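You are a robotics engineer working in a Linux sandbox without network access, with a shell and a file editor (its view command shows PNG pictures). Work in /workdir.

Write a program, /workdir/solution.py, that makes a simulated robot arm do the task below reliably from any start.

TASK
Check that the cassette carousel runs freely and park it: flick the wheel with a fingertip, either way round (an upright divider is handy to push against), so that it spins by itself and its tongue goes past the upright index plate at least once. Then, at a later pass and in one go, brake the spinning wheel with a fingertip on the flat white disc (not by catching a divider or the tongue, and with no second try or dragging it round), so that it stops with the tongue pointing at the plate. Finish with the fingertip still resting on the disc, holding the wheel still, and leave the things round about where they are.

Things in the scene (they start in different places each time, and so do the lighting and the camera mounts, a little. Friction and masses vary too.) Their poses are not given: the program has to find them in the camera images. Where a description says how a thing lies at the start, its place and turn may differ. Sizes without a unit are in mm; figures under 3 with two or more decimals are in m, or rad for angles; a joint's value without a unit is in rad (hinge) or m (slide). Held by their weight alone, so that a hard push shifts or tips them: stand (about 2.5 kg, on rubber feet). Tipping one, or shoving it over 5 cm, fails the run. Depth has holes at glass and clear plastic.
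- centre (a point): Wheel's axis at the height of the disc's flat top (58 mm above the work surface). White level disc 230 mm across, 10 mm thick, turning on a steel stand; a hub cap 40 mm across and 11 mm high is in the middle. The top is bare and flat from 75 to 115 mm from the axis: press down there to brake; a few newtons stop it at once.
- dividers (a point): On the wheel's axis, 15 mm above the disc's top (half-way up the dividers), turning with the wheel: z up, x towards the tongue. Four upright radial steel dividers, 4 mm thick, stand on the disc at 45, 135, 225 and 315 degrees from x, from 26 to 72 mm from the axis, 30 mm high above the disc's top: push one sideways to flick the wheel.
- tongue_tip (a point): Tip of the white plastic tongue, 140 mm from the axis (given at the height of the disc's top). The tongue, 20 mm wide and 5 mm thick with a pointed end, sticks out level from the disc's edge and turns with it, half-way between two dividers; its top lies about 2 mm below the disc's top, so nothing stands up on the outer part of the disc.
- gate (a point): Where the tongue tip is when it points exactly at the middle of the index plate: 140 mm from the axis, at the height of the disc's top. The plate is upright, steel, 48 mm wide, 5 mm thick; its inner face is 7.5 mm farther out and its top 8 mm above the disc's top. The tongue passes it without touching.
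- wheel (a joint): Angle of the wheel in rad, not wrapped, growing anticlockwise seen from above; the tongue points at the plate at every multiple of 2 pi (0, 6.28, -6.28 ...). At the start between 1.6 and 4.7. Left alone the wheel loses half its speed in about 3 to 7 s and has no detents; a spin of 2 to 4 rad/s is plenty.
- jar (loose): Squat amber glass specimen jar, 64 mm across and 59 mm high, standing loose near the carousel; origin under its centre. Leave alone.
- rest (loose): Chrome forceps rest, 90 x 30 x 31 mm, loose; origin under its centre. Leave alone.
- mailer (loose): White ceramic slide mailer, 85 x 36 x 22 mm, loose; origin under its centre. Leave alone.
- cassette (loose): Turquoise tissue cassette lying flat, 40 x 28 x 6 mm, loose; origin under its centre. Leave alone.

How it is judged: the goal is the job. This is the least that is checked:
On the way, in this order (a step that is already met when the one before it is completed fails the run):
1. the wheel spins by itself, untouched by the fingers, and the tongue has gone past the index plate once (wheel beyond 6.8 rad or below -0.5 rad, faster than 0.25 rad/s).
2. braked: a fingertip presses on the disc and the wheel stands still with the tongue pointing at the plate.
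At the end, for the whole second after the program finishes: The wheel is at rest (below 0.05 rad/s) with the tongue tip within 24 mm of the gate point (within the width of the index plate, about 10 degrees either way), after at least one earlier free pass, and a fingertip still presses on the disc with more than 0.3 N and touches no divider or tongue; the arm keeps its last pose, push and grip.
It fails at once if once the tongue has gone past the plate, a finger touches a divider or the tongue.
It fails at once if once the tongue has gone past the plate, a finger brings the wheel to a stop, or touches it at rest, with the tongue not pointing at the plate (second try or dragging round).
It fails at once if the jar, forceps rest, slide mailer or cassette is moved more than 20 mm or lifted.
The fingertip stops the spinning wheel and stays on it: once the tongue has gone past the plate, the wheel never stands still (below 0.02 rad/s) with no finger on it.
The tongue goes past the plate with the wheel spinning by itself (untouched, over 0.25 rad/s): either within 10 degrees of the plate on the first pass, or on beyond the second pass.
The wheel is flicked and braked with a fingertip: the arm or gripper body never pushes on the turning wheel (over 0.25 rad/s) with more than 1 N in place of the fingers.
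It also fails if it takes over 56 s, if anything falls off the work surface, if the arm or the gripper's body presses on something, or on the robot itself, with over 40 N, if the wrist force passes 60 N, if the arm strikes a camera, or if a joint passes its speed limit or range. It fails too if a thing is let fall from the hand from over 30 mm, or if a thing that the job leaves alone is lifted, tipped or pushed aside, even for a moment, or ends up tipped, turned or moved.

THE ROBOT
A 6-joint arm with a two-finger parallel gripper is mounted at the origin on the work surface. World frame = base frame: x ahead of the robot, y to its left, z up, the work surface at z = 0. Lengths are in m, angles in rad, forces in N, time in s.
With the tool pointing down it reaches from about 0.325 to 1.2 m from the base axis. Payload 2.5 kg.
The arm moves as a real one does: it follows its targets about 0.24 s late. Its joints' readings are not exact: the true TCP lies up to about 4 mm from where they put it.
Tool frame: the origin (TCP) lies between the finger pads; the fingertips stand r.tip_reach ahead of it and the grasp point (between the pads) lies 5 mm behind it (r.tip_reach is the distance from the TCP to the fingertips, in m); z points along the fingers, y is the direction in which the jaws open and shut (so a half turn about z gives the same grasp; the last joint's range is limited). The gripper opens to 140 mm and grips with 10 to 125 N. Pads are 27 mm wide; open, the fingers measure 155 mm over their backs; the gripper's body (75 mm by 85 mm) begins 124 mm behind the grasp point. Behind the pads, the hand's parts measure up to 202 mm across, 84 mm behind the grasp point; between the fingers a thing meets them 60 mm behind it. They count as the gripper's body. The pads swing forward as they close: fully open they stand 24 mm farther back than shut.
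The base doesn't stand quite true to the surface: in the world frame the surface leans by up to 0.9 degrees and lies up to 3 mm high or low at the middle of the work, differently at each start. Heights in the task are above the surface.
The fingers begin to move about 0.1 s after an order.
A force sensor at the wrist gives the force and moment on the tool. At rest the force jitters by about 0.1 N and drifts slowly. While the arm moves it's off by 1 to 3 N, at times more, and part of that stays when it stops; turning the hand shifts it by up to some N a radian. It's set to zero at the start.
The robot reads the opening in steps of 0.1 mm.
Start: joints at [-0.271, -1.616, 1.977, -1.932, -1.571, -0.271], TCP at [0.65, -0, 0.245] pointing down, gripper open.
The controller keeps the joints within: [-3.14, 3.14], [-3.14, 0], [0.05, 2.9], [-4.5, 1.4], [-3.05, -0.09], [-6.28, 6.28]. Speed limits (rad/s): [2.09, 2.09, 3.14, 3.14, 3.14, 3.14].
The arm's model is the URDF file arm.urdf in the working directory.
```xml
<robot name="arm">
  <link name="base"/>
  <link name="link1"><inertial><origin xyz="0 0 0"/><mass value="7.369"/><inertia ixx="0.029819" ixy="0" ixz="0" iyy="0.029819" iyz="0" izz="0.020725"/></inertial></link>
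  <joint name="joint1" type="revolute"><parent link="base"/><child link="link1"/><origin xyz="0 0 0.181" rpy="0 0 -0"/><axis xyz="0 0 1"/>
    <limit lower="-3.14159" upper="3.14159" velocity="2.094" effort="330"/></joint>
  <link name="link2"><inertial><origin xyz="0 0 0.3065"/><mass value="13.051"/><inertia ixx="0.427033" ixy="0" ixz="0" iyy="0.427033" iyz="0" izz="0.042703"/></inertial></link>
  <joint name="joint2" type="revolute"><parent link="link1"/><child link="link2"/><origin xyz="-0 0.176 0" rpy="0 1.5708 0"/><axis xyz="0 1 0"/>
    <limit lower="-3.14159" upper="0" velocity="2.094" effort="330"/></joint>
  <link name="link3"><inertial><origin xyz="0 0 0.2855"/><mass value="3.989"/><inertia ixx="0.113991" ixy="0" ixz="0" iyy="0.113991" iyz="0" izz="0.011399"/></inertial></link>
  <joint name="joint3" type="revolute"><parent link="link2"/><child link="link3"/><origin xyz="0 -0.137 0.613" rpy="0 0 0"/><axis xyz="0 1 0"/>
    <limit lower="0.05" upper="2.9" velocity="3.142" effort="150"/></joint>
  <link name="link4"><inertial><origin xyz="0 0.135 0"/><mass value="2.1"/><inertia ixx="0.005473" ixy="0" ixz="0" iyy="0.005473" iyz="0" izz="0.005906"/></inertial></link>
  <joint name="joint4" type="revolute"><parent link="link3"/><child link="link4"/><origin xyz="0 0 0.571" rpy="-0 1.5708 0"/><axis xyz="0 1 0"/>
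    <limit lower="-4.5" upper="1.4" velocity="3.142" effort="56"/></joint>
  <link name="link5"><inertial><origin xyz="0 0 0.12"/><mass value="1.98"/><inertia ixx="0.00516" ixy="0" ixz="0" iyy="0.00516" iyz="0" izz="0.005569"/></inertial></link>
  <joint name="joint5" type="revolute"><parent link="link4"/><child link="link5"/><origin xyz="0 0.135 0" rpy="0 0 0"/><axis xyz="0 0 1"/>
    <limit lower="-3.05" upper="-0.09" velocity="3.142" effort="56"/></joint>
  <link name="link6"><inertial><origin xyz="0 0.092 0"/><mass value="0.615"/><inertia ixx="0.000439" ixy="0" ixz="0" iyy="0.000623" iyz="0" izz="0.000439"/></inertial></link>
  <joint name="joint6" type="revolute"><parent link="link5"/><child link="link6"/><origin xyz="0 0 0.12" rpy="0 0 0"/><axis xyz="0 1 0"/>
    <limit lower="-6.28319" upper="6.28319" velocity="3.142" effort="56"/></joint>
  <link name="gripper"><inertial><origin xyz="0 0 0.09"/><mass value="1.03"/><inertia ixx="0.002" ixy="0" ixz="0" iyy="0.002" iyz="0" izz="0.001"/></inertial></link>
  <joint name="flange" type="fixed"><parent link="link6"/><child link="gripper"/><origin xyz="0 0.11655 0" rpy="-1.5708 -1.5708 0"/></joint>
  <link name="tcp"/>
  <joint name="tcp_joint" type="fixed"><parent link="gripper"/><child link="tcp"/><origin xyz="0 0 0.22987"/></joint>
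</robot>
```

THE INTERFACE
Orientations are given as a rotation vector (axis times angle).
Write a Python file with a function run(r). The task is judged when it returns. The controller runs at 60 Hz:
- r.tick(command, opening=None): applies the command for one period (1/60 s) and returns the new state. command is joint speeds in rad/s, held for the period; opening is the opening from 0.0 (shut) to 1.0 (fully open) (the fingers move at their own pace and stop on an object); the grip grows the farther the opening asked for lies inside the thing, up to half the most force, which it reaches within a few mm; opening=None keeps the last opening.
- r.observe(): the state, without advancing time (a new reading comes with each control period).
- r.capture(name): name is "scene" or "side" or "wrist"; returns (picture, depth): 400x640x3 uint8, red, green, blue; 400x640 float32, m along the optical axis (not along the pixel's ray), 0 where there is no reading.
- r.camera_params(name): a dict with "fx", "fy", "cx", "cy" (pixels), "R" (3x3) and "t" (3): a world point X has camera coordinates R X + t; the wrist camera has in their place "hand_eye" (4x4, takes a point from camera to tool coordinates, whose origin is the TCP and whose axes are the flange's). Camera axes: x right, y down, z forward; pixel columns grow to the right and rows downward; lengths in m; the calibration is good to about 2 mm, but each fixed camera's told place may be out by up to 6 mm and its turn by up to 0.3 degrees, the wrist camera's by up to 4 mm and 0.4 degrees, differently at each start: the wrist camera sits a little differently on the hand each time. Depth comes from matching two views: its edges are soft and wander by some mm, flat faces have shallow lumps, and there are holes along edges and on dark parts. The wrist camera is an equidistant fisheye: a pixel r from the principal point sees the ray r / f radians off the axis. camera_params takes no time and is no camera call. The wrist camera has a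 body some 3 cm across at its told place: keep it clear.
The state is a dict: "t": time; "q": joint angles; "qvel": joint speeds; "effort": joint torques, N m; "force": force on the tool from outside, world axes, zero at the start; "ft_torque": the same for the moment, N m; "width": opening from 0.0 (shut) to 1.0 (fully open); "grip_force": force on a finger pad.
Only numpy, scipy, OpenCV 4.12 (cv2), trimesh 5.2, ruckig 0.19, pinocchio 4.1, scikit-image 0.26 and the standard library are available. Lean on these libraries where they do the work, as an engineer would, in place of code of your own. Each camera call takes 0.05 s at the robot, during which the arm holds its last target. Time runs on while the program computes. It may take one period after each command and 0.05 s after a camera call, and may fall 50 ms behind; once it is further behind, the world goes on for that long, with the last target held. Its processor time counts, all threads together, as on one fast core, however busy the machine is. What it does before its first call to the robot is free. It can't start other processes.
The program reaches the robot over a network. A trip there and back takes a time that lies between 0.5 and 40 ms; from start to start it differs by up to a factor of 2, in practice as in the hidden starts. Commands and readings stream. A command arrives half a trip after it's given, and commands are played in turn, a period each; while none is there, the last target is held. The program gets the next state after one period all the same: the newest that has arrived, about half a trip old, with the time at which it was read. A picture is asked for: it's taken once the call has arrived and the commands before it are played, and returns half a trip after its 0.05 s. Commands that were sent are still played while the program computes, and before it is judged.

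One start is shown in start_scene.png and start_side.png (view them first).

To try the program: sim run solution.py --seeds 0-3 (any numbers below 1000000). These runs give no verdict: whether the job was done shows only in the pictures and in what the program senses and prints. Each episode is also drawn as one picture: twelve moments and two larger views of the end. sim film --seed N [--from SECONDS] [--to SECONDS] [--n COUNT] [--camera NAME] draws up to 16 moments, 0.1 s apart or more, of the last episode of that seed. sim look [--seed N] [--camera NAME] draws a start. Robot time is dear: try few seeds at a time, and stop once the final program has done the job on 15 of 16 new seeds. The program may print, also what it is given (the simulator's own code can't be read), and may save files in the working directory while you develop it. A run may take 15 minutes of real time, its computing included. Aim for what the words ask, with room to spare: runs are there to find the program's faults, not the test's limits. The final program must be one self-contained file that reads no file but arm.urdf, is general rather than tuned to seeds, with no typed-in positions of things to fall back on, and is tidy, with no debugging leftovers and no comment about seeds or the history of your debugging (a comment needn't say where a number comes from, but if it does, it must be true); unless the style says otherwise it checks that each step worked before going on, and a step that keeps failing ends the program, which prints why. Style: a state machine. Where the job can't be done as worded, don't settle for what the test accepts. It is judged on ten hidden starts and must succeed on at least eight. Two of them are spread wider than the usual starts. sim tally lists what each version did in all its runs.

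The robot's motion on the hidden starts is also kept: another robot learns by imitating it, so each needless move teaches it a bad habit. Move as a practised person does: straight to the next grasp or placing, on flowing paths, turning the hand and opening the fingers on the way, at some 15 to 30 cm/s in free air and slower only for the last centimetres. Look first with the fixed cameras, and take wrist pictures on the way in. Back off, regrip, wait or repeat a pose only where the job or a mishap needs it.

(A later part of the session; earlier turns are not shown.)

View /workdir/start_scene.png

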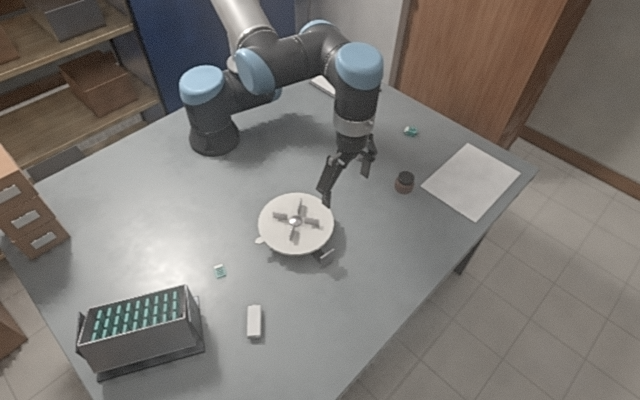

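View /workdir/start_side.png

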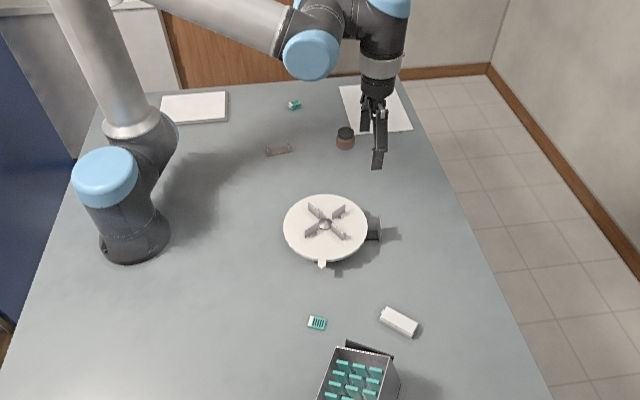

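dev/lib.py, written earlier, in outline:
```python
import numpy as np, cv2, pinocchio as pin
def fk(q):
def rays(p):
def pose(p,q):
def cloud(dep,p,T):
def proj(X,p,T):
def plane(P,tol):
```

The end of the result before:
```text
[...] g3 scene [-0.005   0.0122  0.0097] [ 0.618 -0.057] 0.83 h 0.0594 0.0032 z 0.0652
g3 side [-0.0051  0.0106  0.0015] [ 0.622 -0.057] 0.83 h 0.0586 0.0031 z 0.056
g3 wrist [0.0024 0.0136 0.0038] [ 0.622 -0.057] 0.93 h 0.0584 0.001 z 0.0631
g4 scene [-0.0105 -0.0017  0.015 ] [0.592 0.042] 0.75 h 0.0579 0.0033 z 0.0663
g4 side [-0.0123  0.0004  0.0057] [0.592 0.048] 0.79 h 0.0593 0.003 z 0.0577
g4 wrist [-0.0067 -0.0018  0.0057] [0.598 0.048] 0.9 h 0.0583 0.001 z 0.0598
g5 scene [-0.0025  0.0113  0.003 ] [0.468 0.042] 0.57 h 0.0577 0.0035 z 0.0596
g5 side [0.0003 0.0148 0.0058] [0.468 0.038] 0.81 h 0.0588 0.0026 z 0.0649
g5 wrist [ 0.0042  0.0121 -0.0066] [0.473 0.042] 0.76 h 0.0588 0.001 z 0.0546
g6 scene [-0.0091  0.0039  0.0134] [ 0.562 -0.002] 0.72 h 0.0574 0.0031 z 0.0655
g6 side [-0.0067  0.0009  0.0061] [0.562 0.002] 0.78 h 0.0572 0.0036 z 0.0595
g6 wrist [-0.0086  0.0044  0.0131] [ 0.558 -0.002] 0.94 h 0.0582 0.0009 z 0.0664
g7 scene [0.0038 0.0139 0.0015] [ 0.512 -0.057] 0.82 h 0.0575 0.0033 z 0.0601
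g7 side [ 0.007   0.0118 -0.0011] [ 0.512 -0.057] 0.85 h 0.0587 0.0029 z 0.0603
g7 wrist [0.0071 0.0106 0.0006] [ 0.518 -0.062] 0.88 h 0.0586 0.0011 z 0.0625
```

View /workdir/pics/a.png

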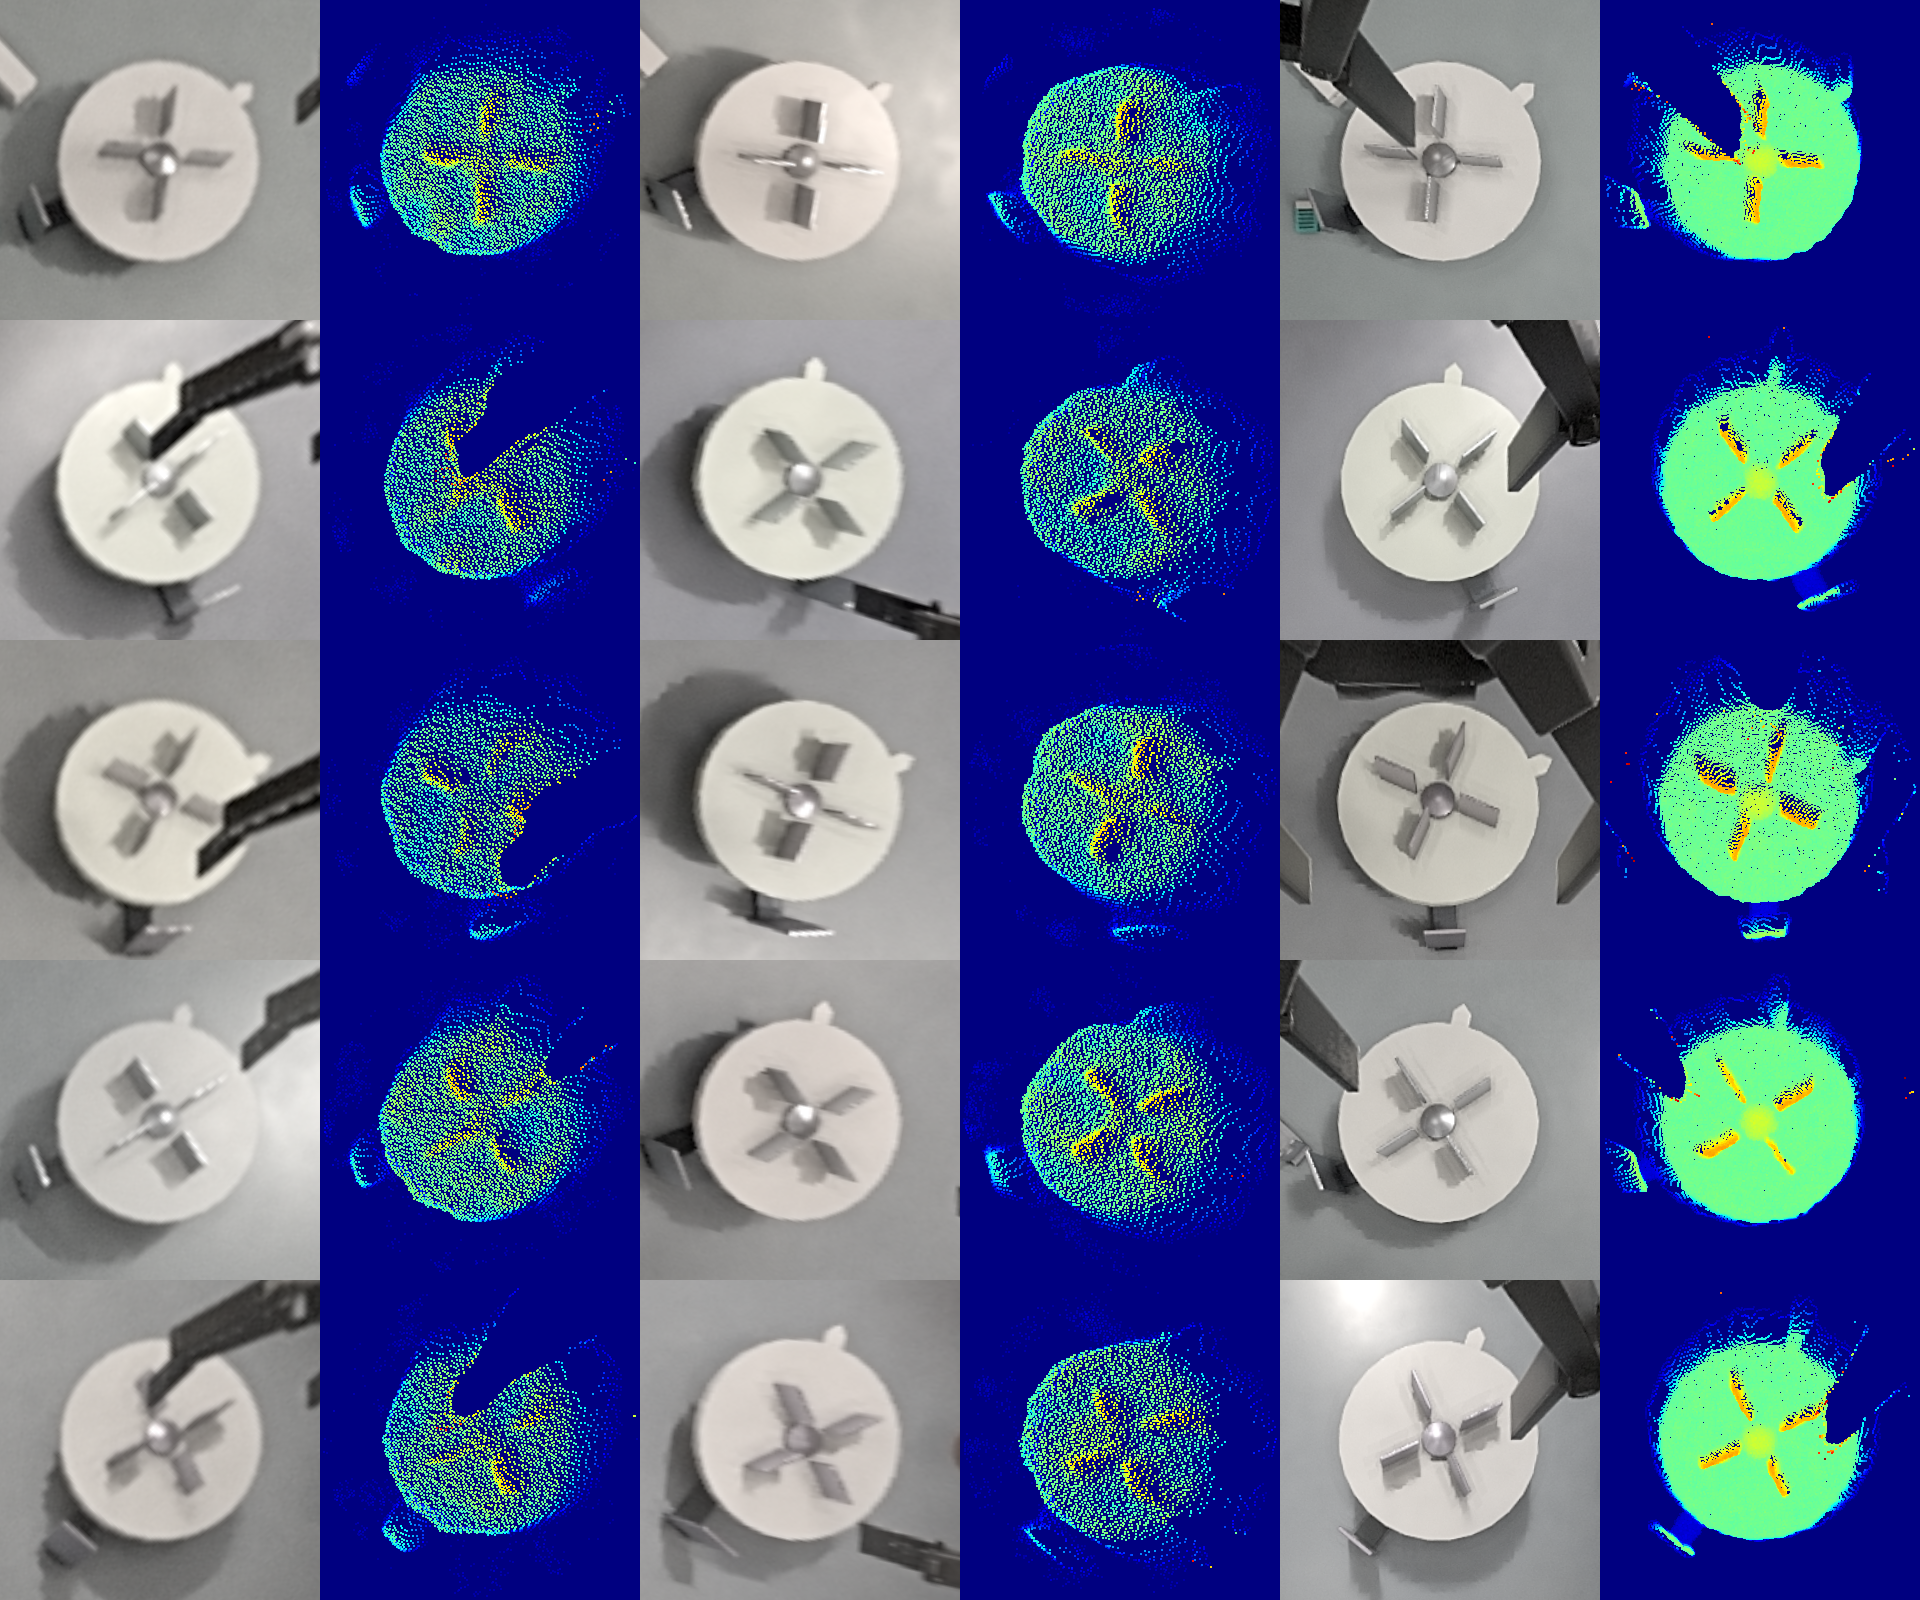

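```bash
cd /workdir; (cat dev/lib.py; cat <<'E'
import pickle,os
def ik(q,T):
    q=q.copy()
    for _ in range(4):
        C=fk(q);e=np.r_[T[:3,3]-C[:3,3],pin.log3(T[:3,:3]@C[:3,:3].T)]
        q+=np.linalg.solve(pin.computeFrameJacobian(M,D,q,F,pin.LOCAL_WORLD_ALIGNED),e)
    return q
def TT(x):
    T=np.eye(4);c,s=np.cos(x[3]),np.sin(x[3]);T[:3,:3]=[[c,s,0],[s,-c,0],[0,0,-1]];T[:3,3]=x[:3];return T
def run(r):
    s=r.observe();q=s['q'].copy();T0=fk(q);print(T0.round(3))
    L=[];I=[];G={'q':q,'x':np.r_[T0[:3,3],np.arctan2(T0[1,0],T0[0,0])],'tag':''}
    def go(x):
        qn=ik(G['q'],TT(x));s=r.tick((qn-G['q'])*60,0.0);G['q']=qn;G['x']=x.copy();L.append((G['tag'],x.copy(),s));return s
    def mv(x,T,lin=False):
        a=G['x'].copy();n=int(T*60)
        for i in range(1,n+1):
            u=i/n;go(a+(np.array(x)-a)*(u if lin else u*u*(3-2*u)))
    def cap(n='wrist'):
        a=r.observe();im=r.capture(n);b=r.observe();I.append((G['tag'],n,a,b,im));return im
    p=r.camera_params('wrist');im,dep=cap();P=cloud(dep,p,pose(p,q))[dep>0];c,xy,_=disc(P)
    h=P[:,2]-P[:,:2]@c[:2]-c[2]-.058;rr=np.hypot(*(P[:,:2]-xy).T);an=np.arctan2(*(P[:,:2]-xy).T[::-1])
    k=(rr>.035)&(rr<.07)&(h>.015)&(h<.035);dv=np.angle(np.exp(4j*an[k]).sum())/4
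    k=(rr>.145)&(rr<.16)&(h>-.01)&(h<.015);pl=np.median(an[k]);print('dv',dv,'plate',pl,xy)
    def at(a,rad,hh,yaw,t=0):
        p2=xy+rad*np.array([np.cos(a),np.sin(a)])+t*np.array([-np.sin(a),np.cos(a)])
        return np.r_[p2,p2@c[:2]+c[2]+.058+r.tip_reach+hh,yaw]
    az=pl-1.1;yaw=az+np.pi/2
    G['tag']='move';mv(at(az,.097,.06,yaw),1.4);mv(G['x'],.6);cap();mv(at(az,.097,.008,yaw),.6);mv(G['x'],.8);G['tag']='hov';cap()
    G['tag']='touch';f0=r.observe()['force']
    for i in range(240):
        s=go(G['x']-[0,0,.005/60,0])
        if s['force'][2]-f0[2]>4:break
    mv(G['x'],1.);cap();zc=G['x'].copy()
    G['tag']='up';mv(zc+[0,0,.008,0],.1,True);mv(G['x'],.9)
    G['tag']='down';mv(zc,.1,True);mv(G['x'],.9)
    G['tag']='m2';mv(at(az,.097,.05,yaw),.5)
    a=dv+np.round((az-1-dv)/(np.pi/2))*np.pi/2;yaw=a+np.pi/2+.5
    mv(at(a,.055,.05,yaw,-.035),.8);mv(at(a,.055,.012,yaw,-.035),.5);mv(G['x'],.4);cap()
    G['tag']='flick';mv(at(a,.055,.012,yaw,.015),.05/.16,True);mv(at(a,.085,.012,yaw,.05),.25,True)
    mv(G['x'],.6);G['tag']='spin'
    for i in range(70):
        cap()
        if i>30: mv(G['x'],.2)
    pickle.dump(dict(L=L,I=I,p=p,c=c,xy=xy),open('/workdir/data/e%d.pkl'%len(os.listdir('/workdir/data')),'wb'))
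E
) > dev/exp.py; sim run dev/exp.py --seeds 3-4; ls data pics
```

```text
seed 3: stopped at 24.32 s: the program stopped with an error, or used up its computing time (24.32 s, 0.06 s of it while the program computed)
  peaks (forces smoothed over 0.04 s; joint_speed as a share of its limit): {'wrist_N': 22.36, 'joint_speed': 0.24}
  printed:
    Traceback (most recent call last):
      File "/workdir/dev/exp.py", line 81, in run
        pickle.dump(dict(L=L,I=I,p=p,c=c,xy=xy),open('/workdir/data/e%d.pkl'%len(os.listdir('/workdir/data')),'wb'))
        ~~~~~~~~~~~^^^^^^^^^^^^^^^^^^^^^^^^^^^^^^^^^^^^^^^^^^^^^^^^^^^^^^^^^^^^^^^^^^^^^^^^^^^^^^^^^^^^^^^^^^^^^^^^^
    OSError: [Errno 27] File too large
    [[ 1.     0.    -0.     0.65 ]
     [ 0.    -1.     0.    -0.   ]
     [-0.    -0.    -1.     0.245]
     [ 0.     0.     0.     1.   ]]
    dv -0.4060110656118832 plate 0.034794894427080655 [ 0.4725 -0.0025]
seed 4: stopped at 23.52 s: the program stopped with an error, or used up its computing time (23.52 s)
  peaks (forces smoothed over 0.04 s; joint_speed as a share of its limit): {'wrist_N': 14.27, 'joint_speed': 0.31}
  printed:
    Traceback (most recent call last):
      File "/workdir/dev/exp.py", line 81, in run
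        pickle.dump(dict(L=L,I=I,p=p,c=c,xy=xy),open('/workdir/data/e%d.pkl'%len(os.listdir('/workdir/data')),'wb'))
        ~~~~~~~~~~~^^^^^^^^^^^^^^^^^^^^^^^^^^^^^^^^^^^^^^^^^^^^^^^^^^^^^^^^^^^^^^^^^^^^^^^^^^^^^^^^^^^^^^^^^^^^^^^^^
    OSError: [Errno 27] File too large
    [[ 1.     0.    -0.     0.65 ]
     [ 0.    -1.     0.    -0.   ]
     [-0.    -0.    -1.     0.245]
     [ 0.     0.     0.     1.   ]]
    dv 0.42954206488683344 plate -0.6794081781261658 [0.5975 0.0475]
seed 3 drawn, picture: /workdir/pics/film_10_3.png
seed 4 drawn, picture: /workdir/pics/film_10_4.png
2 run
data:
e8.pkl
e9.pkl
g0_38801.pkl
g1_40196.pkl
g2_38488.pkl
g3_38788.pkl
g4_38411.pkl
g5_39772.pkl
g6_39953.pkl
g7_39915.pkl

pics:
a.png
b.png
d.png
film_10_3.png
film_10_4.png
```

```bash
cd /workdir; ls -la data/e*; rm data/e*; python - <<'E'
s=open('dev/exp.py').read()
s=s[:s.index("    pickle.dump")]+'''    d='/workdir/data/e%d'%int(xy[0]*1e4);os.makedirs(d,exist_ok=True)
    pickle.dump(dict(L=L,p=p,c=c,xy=xy),open(d+'/log.pkl','wb'))
    for i,x in enumerate(I): pickle.dump(x[:4]+((x[4][0],(x[4][1]*2e4).clip(0,65535).astype('u2')),),open(d+'/%03d.pkl'%i,'wb'))
'''
open('dev/exp.py','w').write(s)
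E
sim run dev/exp.py --seeds 3-4; ls data; df -h .
```

View /workdir/pics/film_10_3.png

```text
-rw-r--r-- 1 agent agent 67108864 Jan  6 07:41 data/e8.pkl
-rw-r--r-- 1 agent agent 67108864 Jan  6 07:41 data/e9.pkl
seed 3: ran (25.68 s, 0.12 s of it while the program computed)
  peaks (forces smoothed over 0.04 s; joint_speed as a share of its limit): {'wrist_N': 22.38, 'joint_speed': 0.24}
  printed:
    [[ 1.     0.    -0.     0.65 ]
     [ 0.    -1.     0.    -0.   ]
     [-0.    -0.    -1.     0.245]
     [ 0.     0.     0.     1.   ]]
    dv -0.4060110656118832 plate 0.034794894427080655 [ 0.4725 -0.0025]
seed 4: ran (24.91 s, 0.09 s of it while the program computed)
  peaks (forces smoothed over 0.04 s; joint_speed as a share of its limit): {'wrist_N': 14.27, 'joint_speed': 0.31}
  printed:
    [[ 1.     0.    -0.     0.65 ]
     [ 0.    -1.     0.    -0.   ]
     [-0.    -0.    -1.     0.245]
     [ 0.     0.     0.     1.   ]]
    dv 0.42954206488683344 plate -0.6794081781261658 [0.5975 0.0475]
seed 3 drawn, picture: /workdir/pics/film_12_3.png
seed 4 drawn, picture: /workdir/pics/film_12_4.png
2 run
e4725
e5975
g0_38801.pkl
g1_40196.pkl
g2_38488.pkl
g3_38788.pkl
g4_38411.pkl
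g5_39772.pkl
g6_39953.pkl
g7_39915.pkl
Filesystem      Size  Used Avail Use% Mounted on
/dev/vda        252G  2.2G   79G   3% /
```

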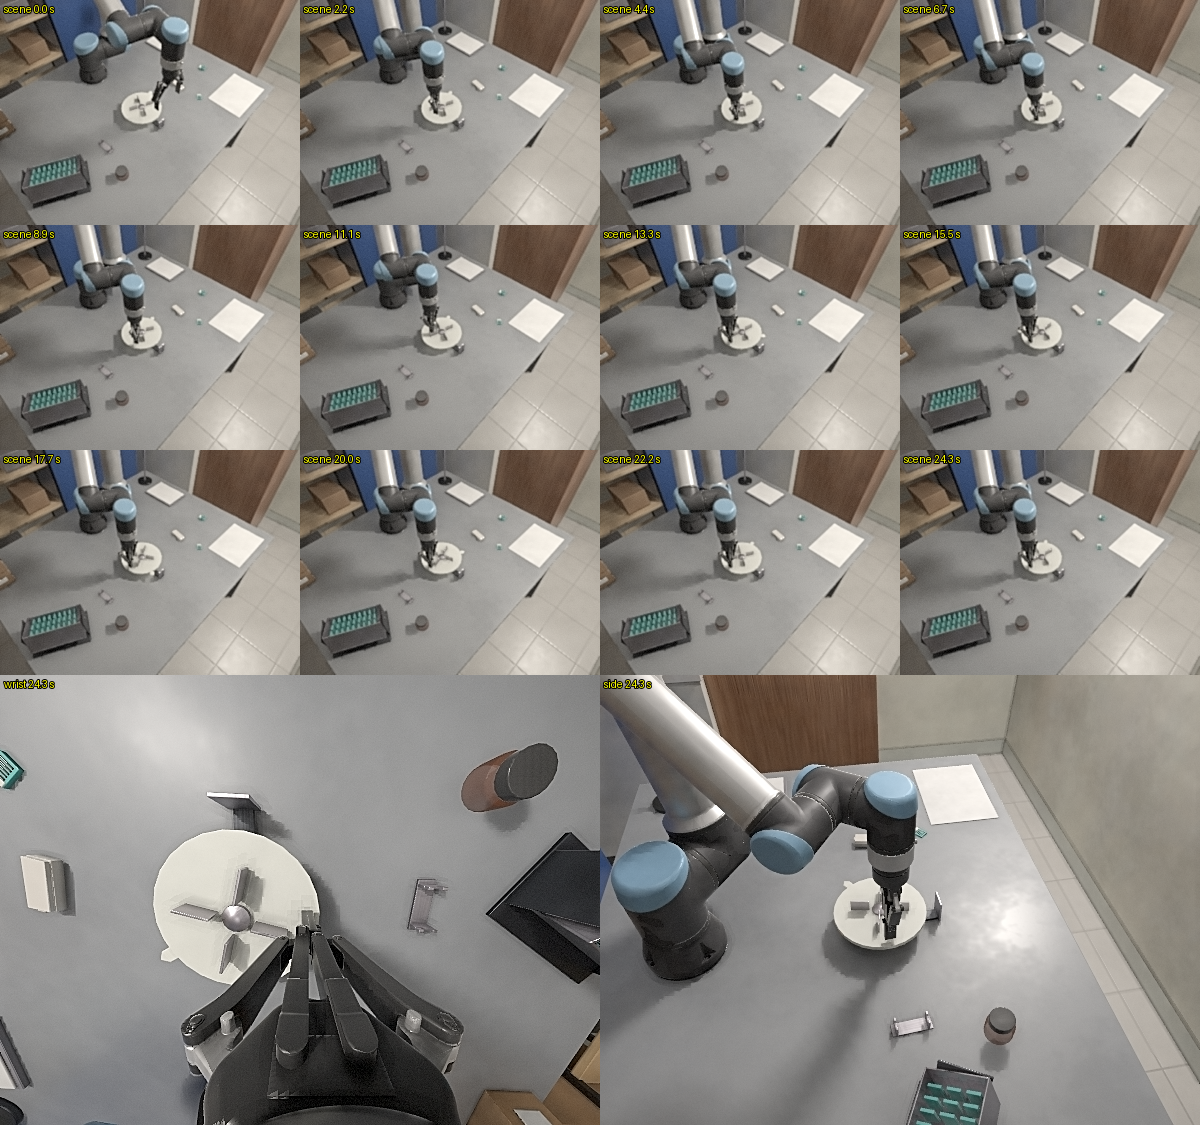

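```bash
cd /workdir; python -c "import matplotlib" ; cat > dev/a1.py <<'E'
import pickle,glob,sys;sys.path.insert(0,'dev')
from lib import *
np.set_printoptions(precision=2,suppress=True,linewidth=160)
for d in ('e4725','e5975'):
    g=pickle.load(open(f'data/{d}/log.pkl','rb'));L=g['L']
    print(d)
    n={}
    for tag,x,s in L:
        n[tag]=n.get(tag,0)+1;p=fk(s['q'])[:3,3]
        if (tag=='touch' and n[tag]%6==0) or (tag in('up','down') and (n[tag]<32 and d=='e4725' or n[tag]%4==0)) or (tag=='flick' and n[tag]%3==0) or (tag=='move' and n[tag]%15==0):
            print(tag,n[tag],'%.3f'%s['t'],x[:3]*1000,p*1000,s['force'],'%.3f'%s['width'])
    for f in sorted(glob.glob(f'data/{d}/0*.pkl'))[:14]:
        t,n,a,b,im=pickle.load(open(f,'rb'));print(t,a['t'],b['t'])
E
python dev/a1.py
```

```text
e4725
move 15 0.375 [639.01  -7.36 235.51] [648.78  -0.91 244.12] [ 0.39  0.12 -0.43] 0.781
move 30 0.625 [611.96 -25.47 211.66] [636.34  -9.44 233.09] [0.19 0.55 0.91] 0.334
move 45 0.875 [577.77 -48.35 181.51] [610.48 -27.14 210.19] [ 1.09  0.71 -0.03] 0.000
move 60 1.125 [545.36 -70.04 152.94] [577.82 -49.26 181.28] [ 0.22 -0.01 -0.88] 0.000
move 75 1.375 [523.65 -84.57 133.81] [546.87 -69.79 154.02] [-0.43 -0.37  0.39] 0.000
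move 90 1.625 [519.48 -87.36 130.13] [526.58 -82.86 136.27] [-0.87 -0.43 -0.25] 0.000
move 105 1.875 [519.48 -87.36 130.13] [520.61 -86.63 131.11] [ 0.06 -0.22 -0.46] 0.000
move 120 2.125 [519.48 -87.36 130.13] [519.64 -87.27 130.27] [ 0.15  0.03 -0.37] 0.000
move 135 2.442 [519.48 -87.36 110.57] [519.64 -87.43 127.7 ] [-0.2  -0.59  0.67] 0.000
move 150 2.692 [519.48 -87.36  81.98] [519.78 -87.53 107.89] [ 0.43 -0.17 -0.53] 0.000
move 165 2.942 [519.48 -87.36  78.13] [519.48 -87.38  85.6 ] [-0.15 -0.31 -0.94] 0.000
move 180 3.192 [519.48 -87.36  78.13] [519.44 -87.36  79.28] [-0.1   0.03 -0.3 ] 0.000
move 195 3.442 [519.48 -87.36  78.13] [519.47 -87.37  78.29] [-0.28 -0.32  0.07] 0.000
touch 6 3.758 [519.48 -87.36  77.63] [519.48 -87.37  78.13] [-0.25 -0.25  0.03] 0.000
touch 12 3.858 [519.48 -87.36  77.13] [519.49 -87.38  78.  ] [-0.52  0.02  0.02] 0.000
touch 18 3.958 [519.48 -87.36  76.63] [519.48 -87.37  77.69] [-0.01 -0.15 -0.03] 0.000
touch 24 4.058 [519.48 -87.36  76.13] [519.48 -87.37  77.29] [-0.1  -0.23  0.05] 0.000
touch 30 4.158 [519.48 -87.36  75.63] [519.48 -87.37  76.83] [-0.13 -0.3  -0.01] 0.000
touch 36 4.258 [519.48 -87.36  75.13] [519.48 -87.37  76.36] [-0.07 -0.02  0.04] 0.000
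touch 42 4.358 [519.48 -87.36  74.63] [519.47 -87.37  75.86] [-0.06 -0.38  0.07] 0.000
touch 48 4.458 [519.48 -87.36  74.13] [519.47 -87.38  75.37] [-0.65 -0.07  0.07] 0.000
touch 54 4.558 [519.48 -87.36  73.63] [519.49 -87.37  74.89] [-0.33  0.02 -0.15] 0.000
touch 60 4.658 [519.48 -87.36  73.13] [519.48 -87.37  74.38] [-0.29  0.04  0.18] 0.000
touch 66 4.758 [519.48 -87.36  72.63] [519.47 -87.36  73.87] [-0.26  0.32 -0.21] 0.000
touch 72 4.858 [519.48 -87.36  72.13] [519.48 -87.38  73.38] [-0.22  0.16  0.14] 0.000
touch 78 4.958 [519.48 -87.36  71.63] [519.47 -87.37  72.87] [-0.3  -0.07  0.  ] 0.000
touch 84 5.058 [519.48 -87.36  71.13] [519.47 -87.37  72.37] [-0.15 -0.06 -0.05] 0.000
touch 90 5.158 [519.48 -87.36  70.63] [519.48 -87.37  71.88] [-0.1  -0.3  -0.18] 0.000
touch 96 5.258 [519.48 -87.36  70.13] [519.47 -87.37  71.37] [-0.01 -0.08  0.03] 0.000
touch 102 5.358 [519.48 -87.36  69.63] [519.48 -87.37  70.87] [-0.01  0.01  0.03] 0.000
touch 108 5.458 [519.48 -87.36  69.38] [519.69 -87.41  70.59] [-2.34  2.99  9.74] -0.000
touch 114 5.558 [519.48 -87.36  69.38] [519.94 -87.38  70.43] [-3.78  5.4  15.53] -0.000
touch 120 5.658 [519.48 -87.36  69.38] [520.08 -87.4   70.32] [-4.55  6.03 18.05] -0.000
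touch 126 5.758 [519.48 -87.36  69.38] [520.17 -87.4   70.28] [-4.57  6.71 19.54] -0.000
touch 132 5.858 [519.48 -87.36  69.38] [520.19 -87.41  70.24] [-4.86  6.69 19.97] 0.000
touch 138 5.958 [519.48 -87.36  69.38] [520.21 -87.4   70.23] [-5.03  6.73 20.36] 0.000
touch 144 6.058 [519.48 -87.36  69.38] [520.23 -87.41  70.23] [-5.14  6.76 20.54] 0.000
touch 150 6.158 [519.48 -87.36  69.38] [520.23 -87.42  70.22] [-4.76  6.77 20.35] 0.000
touch 156 6.258 [519.48 -87.36  69.38] [520.22 -87.42  70.21] [-4.76  6.86 20.48] 0.000
touch 162 6.358 [519.48 -87.36  69.38] [520.22 -87.42  70.21] [-4.96  6.75 20.45] 0.000
up 1 6.492 [519.48 -87.36  70.71] [520.23 -87.41  70.22] [-4.9   6.83 20.51] 0.000
up 2 6.508 [519.48 -87.36  72.05] [520.22 -87.41  70.21] [-4.86  6.92 20.79] 0.000
up 3 6.525 [519.48 -87.36  73.38] [520.22 -87.41  70.21] [-5.09  6.95 20.58] 0.000
up 4 6.542 [519.48 -87.36  74.71] [520.24 -87.42  70.24] [-4.89  6.83 20.09] 0.000
up 5 6.558 [519.48 -87.36  76.05] [520.21 -87.41  70.26] [-4.74  6.58 19.07] 0.000
up 6 6.575 [519.48 -87.36  77.38] [520.15 -87.38  70.33] [-4.49  6.57 16.89] -0.000
up 7 6.592 [519.48 -87.36  77.38] [520.08 -87.35  70.44] [-3.85  5.99 13.82] -0.000
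up 8 6.608 [519.48 -87.36  77.38] [519.97 -87.31  70.59] [-3.24  5.3   9.26] -0.000
up 9 6.625 [519.48 -87.36  77.38] [519.84 -87.27  70.78] [-1.36  2.56  2.06] -0.000
up 10 6.642 [519.48 -87.36  77.38] [519.69 -87.27  71.03] [-0.39  0.21 -0.68] 0.000
up 11 6.658 [519.48 -87.36  77.38] [519.58 -87.29  71.35] [-0.27  0.54 -0.52] 0.000
up 12 6.675 [519.48 -87.36  77.38] [519.53 -87.32  71.75] [-0.21  0.11 -0.23] 0.000
up 13 6.692 [519.48 -87.36  77.38] [519.5  -87.33  72.17] [-0.31  0.36 -0.37] 0.000
up 14 6.708 [519.48 -87.36  77.38] [519.49 -87.34  72.61] [-0.15  0.09 -0.38] 0.000
up 15 6.725 [519.48 -87.36  77.38] [519.5  -87.35  73.03] [ 0.19  0.2  -0.19] 0.000
up 16 6.742 [519.48 -87.36  77.38] [519.51 -87.37  73.46] [ 0.08  0.04 -0.03] 0.000
up 17 6.758 [519.48 -87.36  77.38] [519.51 -87.37  73.83] [ 0.21  0.4  -0.09] 0.000
up 18 6.775 [519.48 -87.36  77.38] [519.52 -87.37  74.19] [0.03 0.21 0.02] 0.000
up 19 6.792 [519.48 -87.36  77.38] [519.52 -87.38  74.52] [ 0.04  0.15 -0.18] 0.000
up 20 6.808 [519.48 -87.36  77.38] [519.53 -87.38  74.83] [-0.05  0.23  0.07] 0.000
up 21 6.825 [519.48 -87.36  77.38] [519.53 -87.39  75.11] [-0.31 -0.09 -0.4 ] 0.000
up 22 6.842 [519.48 -87.36  77.38] [519.53 -87.4   75.36] [-0.22 -0.05 -0.39] 0.000
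up 23 6.858 [519.48 -87.36  77.38] [519.54 -87.4   75.58] [-0.24  0.2  -0.33] 0.000
up 24 6.875 [519.48 -87.36  77.38] [519.54 -87.4   75.79] [-0.33 -0.05 -0.19] 0.000
up 25 6.892 [519.48 -87.36  77.38] [519.53 -87.4   75.97] [ 0.   -0.22 -0.36] 0.000
up 26 6.908 [519.48 -87.36  77.38] [519.53 -87.4   76.12] [-0.06 -0.2  -0.07] 0.000
up 27 6.925 [519.48 -87.36  77.38] [519.53 -87.4   76.28] [-0.09 -0.01 -0.22] 0.000
up 28 6.942 [519.48 -87.36  77.38] [519.52 -87.39  76.4 ] [-0.37 -0.02 -0.3 ] 0.000
up 29 6.958 [519.48 -87.36  77.38] [519.52 -87.39  76.51] [-0.2   0.18 -0.11] 0.000
up 30 6.975 [519.48 -87.36  77.38] [519.51 -87.39  76.61] [-0.21  0.11 -0.45] 0.000
up 31 6.992 [519.48 -87.36  77.38] [519.51 -87.37  76.7 ] [ 0.06 -0.25 -0.4 ] 0.000
up 32 7.008 [519.48 -87.36  77.38] [519.51 -87.38  76.79] [-0.12 -0.14 -0.39] 0.000
up 36 7.075 [519.48 -87.36  77.38] [519.52 -87.38  77.03] [-0.24 -0.26 -0.29] 0.000
up 40 7.142 [519.48 -87.36  77.38] [519.48 -87.38  77.16] [-0.39  0.02 -0.42] 0.000
up 44 7.208 [519.48 -87.36  77.38] [519.49 -87.38  77.26] [-0.18  0.02 -0.24] 0.000
up 48 7.275 [519.48 -87.36  77.38] [519.48 -87.37  77.29] [-0.3   0.03 -0.36] 0.000
up 52 7.342 [519.48 -87.36  77.38] [519.48 -87.37  77.34] [-0.1  -0.15 -0.07] 0.000
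up 56 7.408 [519.48 -87.36  77.38] [519.48 -87.38  77.35] [-0.08 -0.   -0.46] 0.000
up 60 7.475 [519.48 -87.36  77.38] [519.48 -87.37  77.37] [-0.16 -0.11 -0.42] 0.000
down 1 7.492 [519.48 -87.36  76.05] [519.48 -87.38  77.36] [-0.24 -0.32 -0.28] 0.000
down 2 7.508 [519.48 -87.36  74.71] [519.47 -87.37  77.36] [-0.28 -0.29 -0.59] 0.000
down 3 7.525 [519.48 -87.36  73.38] [519.47 -87.37  77.37] [-0.2  -0.25 -0.35] 0.000
down 4 7.542 [519.48 -87.36  72.05] [519.48 -87.37  77.36] [-0.18 -0.14 -0.02] 0.000
down 5 7.558 [519.48 -87.36  70.71] [519.49 -87.38  77.32] [-0.19 -0.12 -0.06] 0.000
down 6 7.575 [519.48 -87.36  69.38] [519.52 -87.39  77.24] [-0.19 -0.13  0.04] 0.000
down 7 7.592 [519.48 -87.36  69.38] [519.54 -87.4   77.08] [-0.27 -0.37  0.16] 0.000
down 8 7.608 [519.48 -87.36  69.38] [519.57 -87.41  76.85] [-0.15 -0.11  0.31] 0.000
down 9 7.625 [519.48 -87.36  69.38] [519.58 -87.42  76.53] [ 0.07 -0.12  0.06] 0.000
down 10 7.642 [519.48 -87.36  69.38] [519.6  -87.43  76.14] [-0.28 -0.25  0.05] 0.000
down 11 7.658 [519.48 -87.36  69.38] [519.6  -87.44  75.69] [-0.19 -0.28 -0.06] 0.000
down 12 7.675 [519.48 -87.36  69.38] [519.6  -87.42  75.22] [-0.1  -0.16  0.1 ] 0.000
down 13 7.692 [519.48 -87.36  69.38] [519.57 -87.42  74.73] [-0.31 -0.17 -0.4 ] 0.000
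down 14 7.708 [519.48 -87.36  69.38] [519.54 -87.4   74.24] [-0.18 -0.08 -0.04] 0.000
down 15 7.725 [519.48 -87.36  69.38] [519.53 -87.4   73.79] [-0.21 -0.37 -0.2 ] 0.000
down 16 7.742 [519.48 -87.36  69.38] [519.5  -87.37  73.35] [-0.1  -0.27 -0.32] 0.000
down 17 7.758 [519.48 -87.36  69.38] [519.49 -87.38  72.96] [-0.31 -0.1  -0.26] 0.000
down 18 7.775 [519.48 -87.36  69.38] [519.46 -87.37  72.57] [-0.21 -0.58 -0.52] 0.000
down 19 7.792 [519.48 -87.36  69.38] [519.45 -87.35  72.22] [-0.28 -0.2  -0.46] 0.000
down 20 7.808 [519.48 -87.36  69.38] [519.46 -87.36  71.93] [-0.47 -0.47 -0.17] 0.000
down 21 7.825 [519.48 -87.36  69.38] [519.45 -87.36  71.65] [-0.25 -0.21 -0.09] 0.000
down 22 7.842 [519.48 -87.36  69.38] [519.44 -87.35  71.4 ] [-0.22 -0.17 -0.22] 0.000
down 23 7.858 [519.48 -87.36  69.38] [519.44 -87.35  71.17] [-0.3  -0.14 -0.15] 0.000
down 24 7.875 [519.48 -87.36  69.38] [519.44 -87.35  70.96] [-0.04 -0.22  0.14] 0.000
down 25 7.892 [519.48 -87.36  69.38] [519.44 -87.36  70.79] [-0.87 -0.14  1.79] 0.000
down 26 7.908 [519.48 -87.36  69.38] [519.48 -87.38  70.66] [-1.17  0.83  6.57] -0.000
down 27 7.925 [519.48 -87.36  69.38] [519.57 -87.4   70.6 ] [-2.12  2.33  9.13] -0.000
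down 28 7.942 [519.48 -87.36  69.38] [519.66 -87.4   70.56] [-2.87  3.4  11.09] -0.000
down 29 7.958 [519.48 -87.36  69.38] [519.73 -87.39  70.51] [-3.1   4.03 12.53] -0.000
down 30 7.975 [519.48 -87.36  69.38] [519.79 -87.38  70.49] [-3.43  4.96 13.57] -0.000
down 31 7.992 [519.48 -87.36  69.38] [519.84 -87.38  70.45] [-3.69  5.12 14.79] -0.000
down 32 8.008 [519.48 -87.36  69.38] [519.88 -87.37  70.42] [-3.96  5.21 15.48] -0.000
down 36 8.075 [519.48 -87.36  69.38] [520.02 -87.38  70.34] [-4.4   5.97 17.68] -0.000
down 40 8.142 [519.48 -87.36  69.38] [520.1  -87.38  70.28] [-4.89  6.54 19.12] -0.000
down 44 8.208 [519.48 -87.36  69.38] [520.15 -87.38  70.26] [-5.19  6.45 19.4 ] 0.000
down 48 8.275 [519.48 -87.36  69.38] [520.17 -87.38  70.23] [-5.43  6.87 19.96] 0.000
down 52 8.342 [519.48 -87.36  69.38] [520.19 -87.4   70.23] [-5.18  6.81 20.12] 0.000
down 56 8.408 [519.48 -87.36  69.38] [520.2  -87.39  70.21] [-5.02  6.73 20.36] 0.000
down 60 8.475 [519.48 -87.36  69.38] [520.21 -87.4   70.22] [-5.28  6.79 20.49] 0.000
flick 3 10.792 [426.28 -42.5   80.87] [418.62 -39.21  81.21] [-0.26  0.15 -0.24] 0.000
flick 6 10.842 [433.93 -45.79  80.97] [418.89 -39.26  80.98] [-0.7   0.4  -0.59] 0.000
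flick 9 10.892 [441.59 -49.08  81.08] [420.3  -39.86  80.92] [-1.07  0.31 -0.56] 0.000
flick 12 10.942 [449.25 -52.37  81.19] [423.12 -41.09  80.95] [-0.93  0.11 -0.18] 0.000
flick 15 10.992 [456.9  -55.66  81.29] [427.2  -42.87  81.07] [-0.55  0.11 -0.27] 0.000
flick 18 11.042 [464.56 -58.95  81.4 ] [431.94 -44.99  81.03] [-1.13  0.03  0.04] -0.000
flick 21 11.092 [468.62 -67.23  81.41] [437.99 -47.56  81.33] [-0.69  0.07 -0.65] -0.000
flick 24 11.142 [472.68 -75.51  81.42] [444.28 -50.55  81.55] [ 0.12  0.48 -0.86] -0.000
flick 27 11.192 [476.74 -83.78  81.42] [450.4  -54.43  81.69] [ 0.23  1.43 -0.16] -0.000
flick 30 11.242 [480.8  -92.06  81.43] [456.16 -59.23  81.76] [-0.44  1.09 -0.03] -0.000
flick 33 11.292 [ 484.86 -100.34   81.44] [461.54 -64.9   81.79] [-0.48  0.6  -0.42] -0.000
flick 36 11.342 [ 484.86 -100.34   81.44] [466.6  -71.29  81.8 ] [-0.08  0.23 -0.  ] -0.000
flick 39 11.392 [ 484.86 -100.34   81.44] [471.25 -77.93  81.82] [ 0.42 -0.73 -0.3 ] -0.000
flick 42 11.442 [ 484.86 -100.34   81.44] [475.08 -83.78  81.81] [ 0.13 -0.5  -0.25] -0.000
flick 45 11.492 [ 484.86 -100.34   81.44] [477.96 -88.43  81.76] [-0.04 -0.96 -0.1 ] -0.000
flick 48 11.542 [ 484.86 -100.34   81.44] [480.04 -91.91  81.67] [ 0.05 -0.6   0.07] -0.000
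flick 51 11.592 [ 484.86 -100.34   81.44] [481.51 -94.44  81.6 ] [ 0.   -0.47 -0.29] -0.000
flick 54 11.642 [ 484.86 -100.34   81.44] [482.57 -96.26  81.61] [ 0.17 -0.41 -0.16] -0.000
flick 57 11.692 [ 484.86 -100.34   81.44] [483.28 -97.53  81.55] [ 0.01  0.05 -0.32] -0.000
flick 60 11.742 [ 484.86 -100.34   81.44] [483.78 -98.41  81.5 ] [ 0.03  0.18 -0.38] -0.000
flick 63 11.792 [ 484.86 -100.34   81.44] [484.13 -99.02  81.48] [-0.2  -0.13 -0.15] -0.000
flick 66 11.842 [ 484.86 -100.34   81.44] [484.35 -99.44  81.46] [-0.14  0.2  -0.61] -0.000
flick 69 11.892 [ 484.86 -100.34   81.44] [484.51 -99.73  81.45] [ 0.03  0.09 -0.38] -0.000
 0.0 0.0583
move 2.125 2.1917
hov 3.5917 3.6583
touch 6.4083 6.475
m2 10.675 10.7417
spin 11.8917 11.9583
spin 11.9583 12.025
spin 12.025 12.0917
spin 12.0917 12.15
spin 12.15 12.2167
spin 12.2167 12.2833
spin 12.2833 12.35
spin 12.35 12.4167
spin 12.4167 12.4833
e5975
move 15 0.308 [643.89  -4.   235.83] [649.25  -0.57 244.01] [ 0.54 -0.21 -0.12] 0.766
move 30 0.558 [628.84 -13.82 212.77] [642.06  -5.34 232.87] [ 0.12  0.44 -0.08] 0.319
move 45 0.808 [609.83 -26.23 183.63] [627.54 -15.02 210.38] [0.62 0.07 1.2 ] 0.000
move 60 1.058 [591.8  -38.   156.01] [609.35 -27.   182.35] [0.45 0.53 0.37] 0.000
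move 75 1.308 [579.73 -45.88 137.52] [592.22 -38.07 156.2 ] [ 0.03  0.52 -0.26] 0.000
move 90 1.558 [577.41 -47.4  133.96] [581.16 -45.04 139.55] [-0.19 -0.33 -0.54] 0.000
move 105 1.808 [577.41 -47.4  133.96] [578.   -47.02 134.85] [ 0.32 -0.03 -0.08] 0.000
move 120 2.058 [577.41 -47.4  133.96] [577.5  -47.35 134.09] [0.23 0.15 0.13] 0.000
move 135 2.367 [577.41 -47.4  114.4 ] [577.58 -47.45 131.21] [0.4  0.08 0.75] 0.000
move 150 2.617 [577.41 -47.4   85.81] [577.7  -47.51 110.83] [ 0.41 -0.54  0.44] 0.000
move 165 2.867 [577.41 -47.4   81.96] [577.4  -47.4   89.01] [ 0.16  0.06 -0.82] 0.000
move 180 3.117 [577.41 -47.4   81.96] [577.39 -47.4   83.05] [-0.12  0.31  0.15] 0.000
move 195 3.367 [577.41 -47.4   81.96] [577.41 -47.41  82.12] [0.39 0.3  0.21] 0.000
touch 6 3.675 [577.41 -47.4   81.46] [577.42 -47.4   81.97] [0.32 0.2  0.28] 0.000
touch 12 3.775 [577.41 -47.4   80.96] [577.44 -47.41  81.82] [0.06 0.16 0.52] 0.000
touch 18 3.875 [577.41 -47.4   80.46] [577.42 -47.4   81.5 ] [0.   0.48 0.19] 0.000
touch 24 3.975 [577.41 -47.4   79.96] [577.42 -47.41  81.09] [0.17 0.01 0.18] 0.000
touch 30 4.075 [577.41 -47.4   79.46] [577.42 -47.4   80.64] [0.13 0.16 0.06] 0.000
touch 36 4.175 [577.41 -47.4   78.96] [577.42 -47.4   80.16] [-0.01 -0.02  0.23] 0.000
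touch 42 4.275 [577.41 -47.4   78.46] [577.41 -47.4   79.66] [0.26 0.16 0.13] 0.000
touch 48 4.375 [577.41 -47.4   77.96] [577.42 -47.4   79.17] [0.15 0.17 0.34] 0.000
touch 54 4.475 [577.41 -47.4   77.46] [577.42 -47.4   78.68] [0.05 0.13 0.25] 0.000
touch 60 4.575 [577.41 -47.4   76.96] [577.42 -47.41  78.18] [0.03 0.13 0.34] 0.000
touch 66 4.675 [577.41 -47.4   76.46] [577.42 -47.4   77.67] [0.08 0.21 0.17] 0.000
touch 72 4.775 [577.41 -47.4   75.96] [577.42 -47.4   77.17] [ 0.31 -0.04 -0.04] 0.000
touch 78 4.875 [577.41 -47.4   75.46] [577.42 -47.4   76.67] [0.45 0.1  0.33] 0.000
touch 84 4.975 [577.41 -47.4   75.13] [577.65 -47.5   76.39] [0.13 0.18 5.54] 0.000
touch 90 5.075 [577.41 -47.4   75.13] [578.01 -47.61  76.29] [-0.03  0.93  9.99] 0.000
touch 96 5.175 [577.41 -47.4   75.13] [578.25 -47.7   76.23] [-0.08  1.23 12.37] 0.000
touch 102 5.275 [577.41 -47.4   75.13] [578.35 -47.73  76.19] [-0.29  1.17 13.39] 0.000
touch 108 5.375 [577.41 -47.4   75.13] [578.42 -47.75  76.19] [-0.29  1.33 13.93] 0.000
touch 114 5.475 [577.41 -47.4   75.13] [578.45 -47.76  76.18] [ 0.12  1.08 13.86] 0.000
touch 120 5.575 [577.41 -47.4   75.13] [578.46 -47.76  76.18] [-0.1  1.  14. ] 0.000
touch 126 5.675 [577.41 -47.4   75.13] [578.47 -47.77  76.18] [-0.15  1.02 14.41] 0.000
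touch 132 5.775 [577.41 -47.4   75.13] [578.48 -47.77  76.18] [-0.29  1.09 14.5 ] 0.000
touch 138 5.875 [577.41 -47.4   75.13] [578.47 -47.77  76.18] [-0.25  1.19 14.23] 0.000
up 4 6.067 [577.41 -47.4   80.46] [578.47 -47.76  76.2 ] [-0.03  1.12 13.33] 0.000
up 8 6.133 [577.41 -47.4   83.13] [578.05 -47.61  76.55] [0.43 0.64 0.12] -0.000
up 12 6.200 [577.41 -47.4   83.13] [577.45 -47.42  77.7 ] [ 0.24  0.49 -0.01] 0.000
up 16 6.267 [577.41 -47.4   83.13] [577.44 -47.41  79.39] [0.24 0.04 0.07] 0.000
up 20 6.333 [577.41 -47.4   83.13] [577.48 -47.43  80.74] [-0.3   0.    0.15] 0.000
up 24 6.400 [577.41 -47.4   83.13] [577.47 -47.41  81.63] [ 0.19 -0.29  0.4 ] 0.000
up 28 6.467 [577.41 -47.4   83.13] [577.46 -47.42  82.21] [-0.04 -0.05 -0.14] 0.000
up 32 6.533 [577.41 -47.4   83.13] [577.45 -47.42  82.57] [ 0.13 -0.16 -0.05] 0.000
up 36 6.600 [577.41 -47.4   83.13] [577.45 -47.41  82.8 ] [0.17 0.23 0.12] -0.000
up 40 6.667 [577.41 -47.4   83.13] [577.43 -47.41  82.93] [ 0.16 -0.01 -0.04] 0.000
up 44 6.733 [577.41 -47.4   83.13] [577.43 -47.4   83.01] [ 0.3   0.15 -0.16] 0.000
up 48 6.800 [577.41 -47.4   83.13] [577.42 -47.41  83.07] [0.15 0.17 0.12] 0.000
up 52 6.867 [577.41 -47.4   83.13] [577.43 -47.41  83.1 ] [ 0.19 -0.2   0.04] 0.000
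up 56 6.933 [577.41 -47.4   83.13] [577.42 -47.4   83.1 ] [ 0.28  0.15 -0.18] 0.000
up 60 7.000 [577.41 -47.4   83.13] [577.42 -47.4   83.12] [ 0.09 -0.15 -0.21] 0.000
down 4 7.067 [577.41 -47.4   77.79] [577.42 -47.4   83.11] [-0.04 -0.07  0.27] 0.000
down 8 7.133 [577.41 -47.4   75.13] [577.52 -47.43  82.46] [ 0.27 -0.23  0.43] 0.000
down 12 7.200 [577.41 -47.4   75.13] [577.52 -47.43  80.73] [ 0.17 -0.04  0.06] 0.000
down 16 7.267 [577.41 -47.4   75.13] [577.42 -47.4   78.9 ] [0.04 0.27 0.06] 0.000
down 20 7.333 [577.41 -47.4   75.13] [577.39 -47.39  77.54] [0.55 0.23 0.11] 0.000
down 24 7.400 [577.41 -47.4   75.13] [577.38 -47.38  76.63] [0.33 0.16 0.14] 0.000
down 28 7.467 [577.41 -47.4   75.13] [577.69 -47.52  76.33] [0.43 0.65 7.31] 0.000
down 32 7.533 [577.41 -47.4   75.13] [578.01 -47.61  76.27] [-0.11  0.8  10.33] 0.000
down 36 7.600 [577.41 -47.4   75.13] [578.19 -47.68  76.23] [ 0.05  1.02 11.94] 0.000
down 40 7.667 [577.41 -47.4   75.13] [578.32 -47.72  76.21] [-0.15  1.06 12.69] 0.000
down 44 7.733 [577.41 -47.4   75.13] [578.38 -47.73  76.2 ] [-0.16  1.13 13.36] 0.000
down 48 7.800 [577.41 -47.4   75.13] [578.41 -47.74  76.18] [-0.13  1.33 13.8 ] 0.000
down 52 7.867 [577.41 -47.4   75.13] [578.44 -47.76  76.18] [ 0.08  0.95 13.79] 0.000
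down 56 7.933 [577.41 -47.4   75.13] [578.46 -47.75  76.18] [-0.36  1.37 14.01] 0.000
down 60 8.000 [577.41 -47.4   75.13] [578.46 -47.77  76.18] [-0.25  1.17 13.95] 0.000
flick 3 10.317 [536.39  48.84  86.06] [532.92  56.38  86.49] [-0.04  0.45  0.02] 0.000
flick 6 10.367 [539.86  41.26  86.05] [533.1   55.92  86.35] [-0.4   1.15 -0.05] 0.000
flick 9 10.417 [543.33  33.69  86.04] [533.74  54.41  86.19] [-1.38  1.99 -0.63] -0.000
flick 12 10.467 [546.8   26.11  86.04] [535.17  51.38  86.14] [-2.3   2.4   0.41] -0.000
flick 15 10.517 [550.27  18.53  86.03] [537.12  47.23  86.08] [-1.58  1.7  -0.71] 0.000
flick 18 10.567 [553.74  10.96  86.02] [539.55  42.09  86.07] [-0.58  1.09 -0.2 ] 0.000
flick 21 10.617 [551.2    2.09  86.05] [542.33  36.26  86.07] [-0.66  0.94 -0.28] 0.000
flick 24 10.667 [548.66  -6.77  86.08] [545.05  29.8   86.12] [0.39 0.48 0.22] -0.000
flick 27 10.717 [546.12 -15.63  86.11] [546.93  22.71  86.14] [ 0.75 -0.1  -0.26] -0.000
flick 30 10.767 [543.58 -24.49  86.14] [547.82  15.14  86.14] [ 0.85 -0.1  -0.38] -0.000
flick 33 10.817 [541.04 -33.36  86.18] [547.8    7.19  86.12] [ 0.49  0.4  -0.58] -0.000
flick 36 10.867 [541.04 -33.36  86.18] [547.09  -1.05  86.12] [-0.14  0.38  0.18] -0.000
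flick 39 10.917 [541.04 -33.36  86.18] [545.99  -8.97  86.13] [ 0.14 -0.3  -0.47] -0.000
flick 42 10.967 [541.04 -33.36  86.18] [544.86 -15.59  86.14] [ 0.55 -0.67  0.48] -0.000
flick 45 11.017 [541.04 -33.36  86.18] [543.88 -20.68  86.16] [ 0.17 -0.21  0.41] -0.000
flick 48 11.067 [541.04 -33.36  86.18] [543.1  -24.46  86.16] [0.08 0.18 0.48] 0.000
flick 51 11.117 [541.04 -33.36  86.18] [542.52 -27.16  86.18] [-0.34 -0.16  0.4 ] -0.000
flick 54 11.167 [541.04 -33.36  86.18] [542.08 -29.09  86.18] [-0.1  -0.29  0.25] -0.000
flick 57 11.217 [541.04 -33.36  86.18] [541.76 -30.43  86.17] [-0.02  0.02  0.26] -0.000
flick 60 11.267 [541.04 -33.36  86.18] [541.54 -31.35  86.17] [0.18 0.25 0.15] -0.000
flick 63 11.317 [541.04 -33.36  86.18] [541.39 -31.99  86.18] [-0.05  0.3  -0.23] -0.000
flick 66 11.367 [541.04 -33.36  86.18] [541.28 -32.44  86.19] [-0.29  0.44  0.13] -0.000
flick 69 11.417 [541.04 -33.36  86.18] [541.2  -32.72  86.18] [-0.34  0.52 -0.01] -0.000
 0.0 0.0583
move 2.0583 2.1167
hov 3.5167 3.575
touch 5.9417 6.0
m2 10.2 10.2667
spin 11.4167 11.4833
spin 11.4833 11.5417
spin 11.5417 11.6
spin 11.6 11.6583
spin 11.6583 11.7167
spin 11.7167 11.775
spin 11.775 11.8333
spin 11.8333 11.9
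spin 11.9 11.9583
Traceback (most recent call last):
  File "<string>", line 1, in <module>
    import matplotlib
ModuleNotFoundError: No module named 'matplotlib'
```

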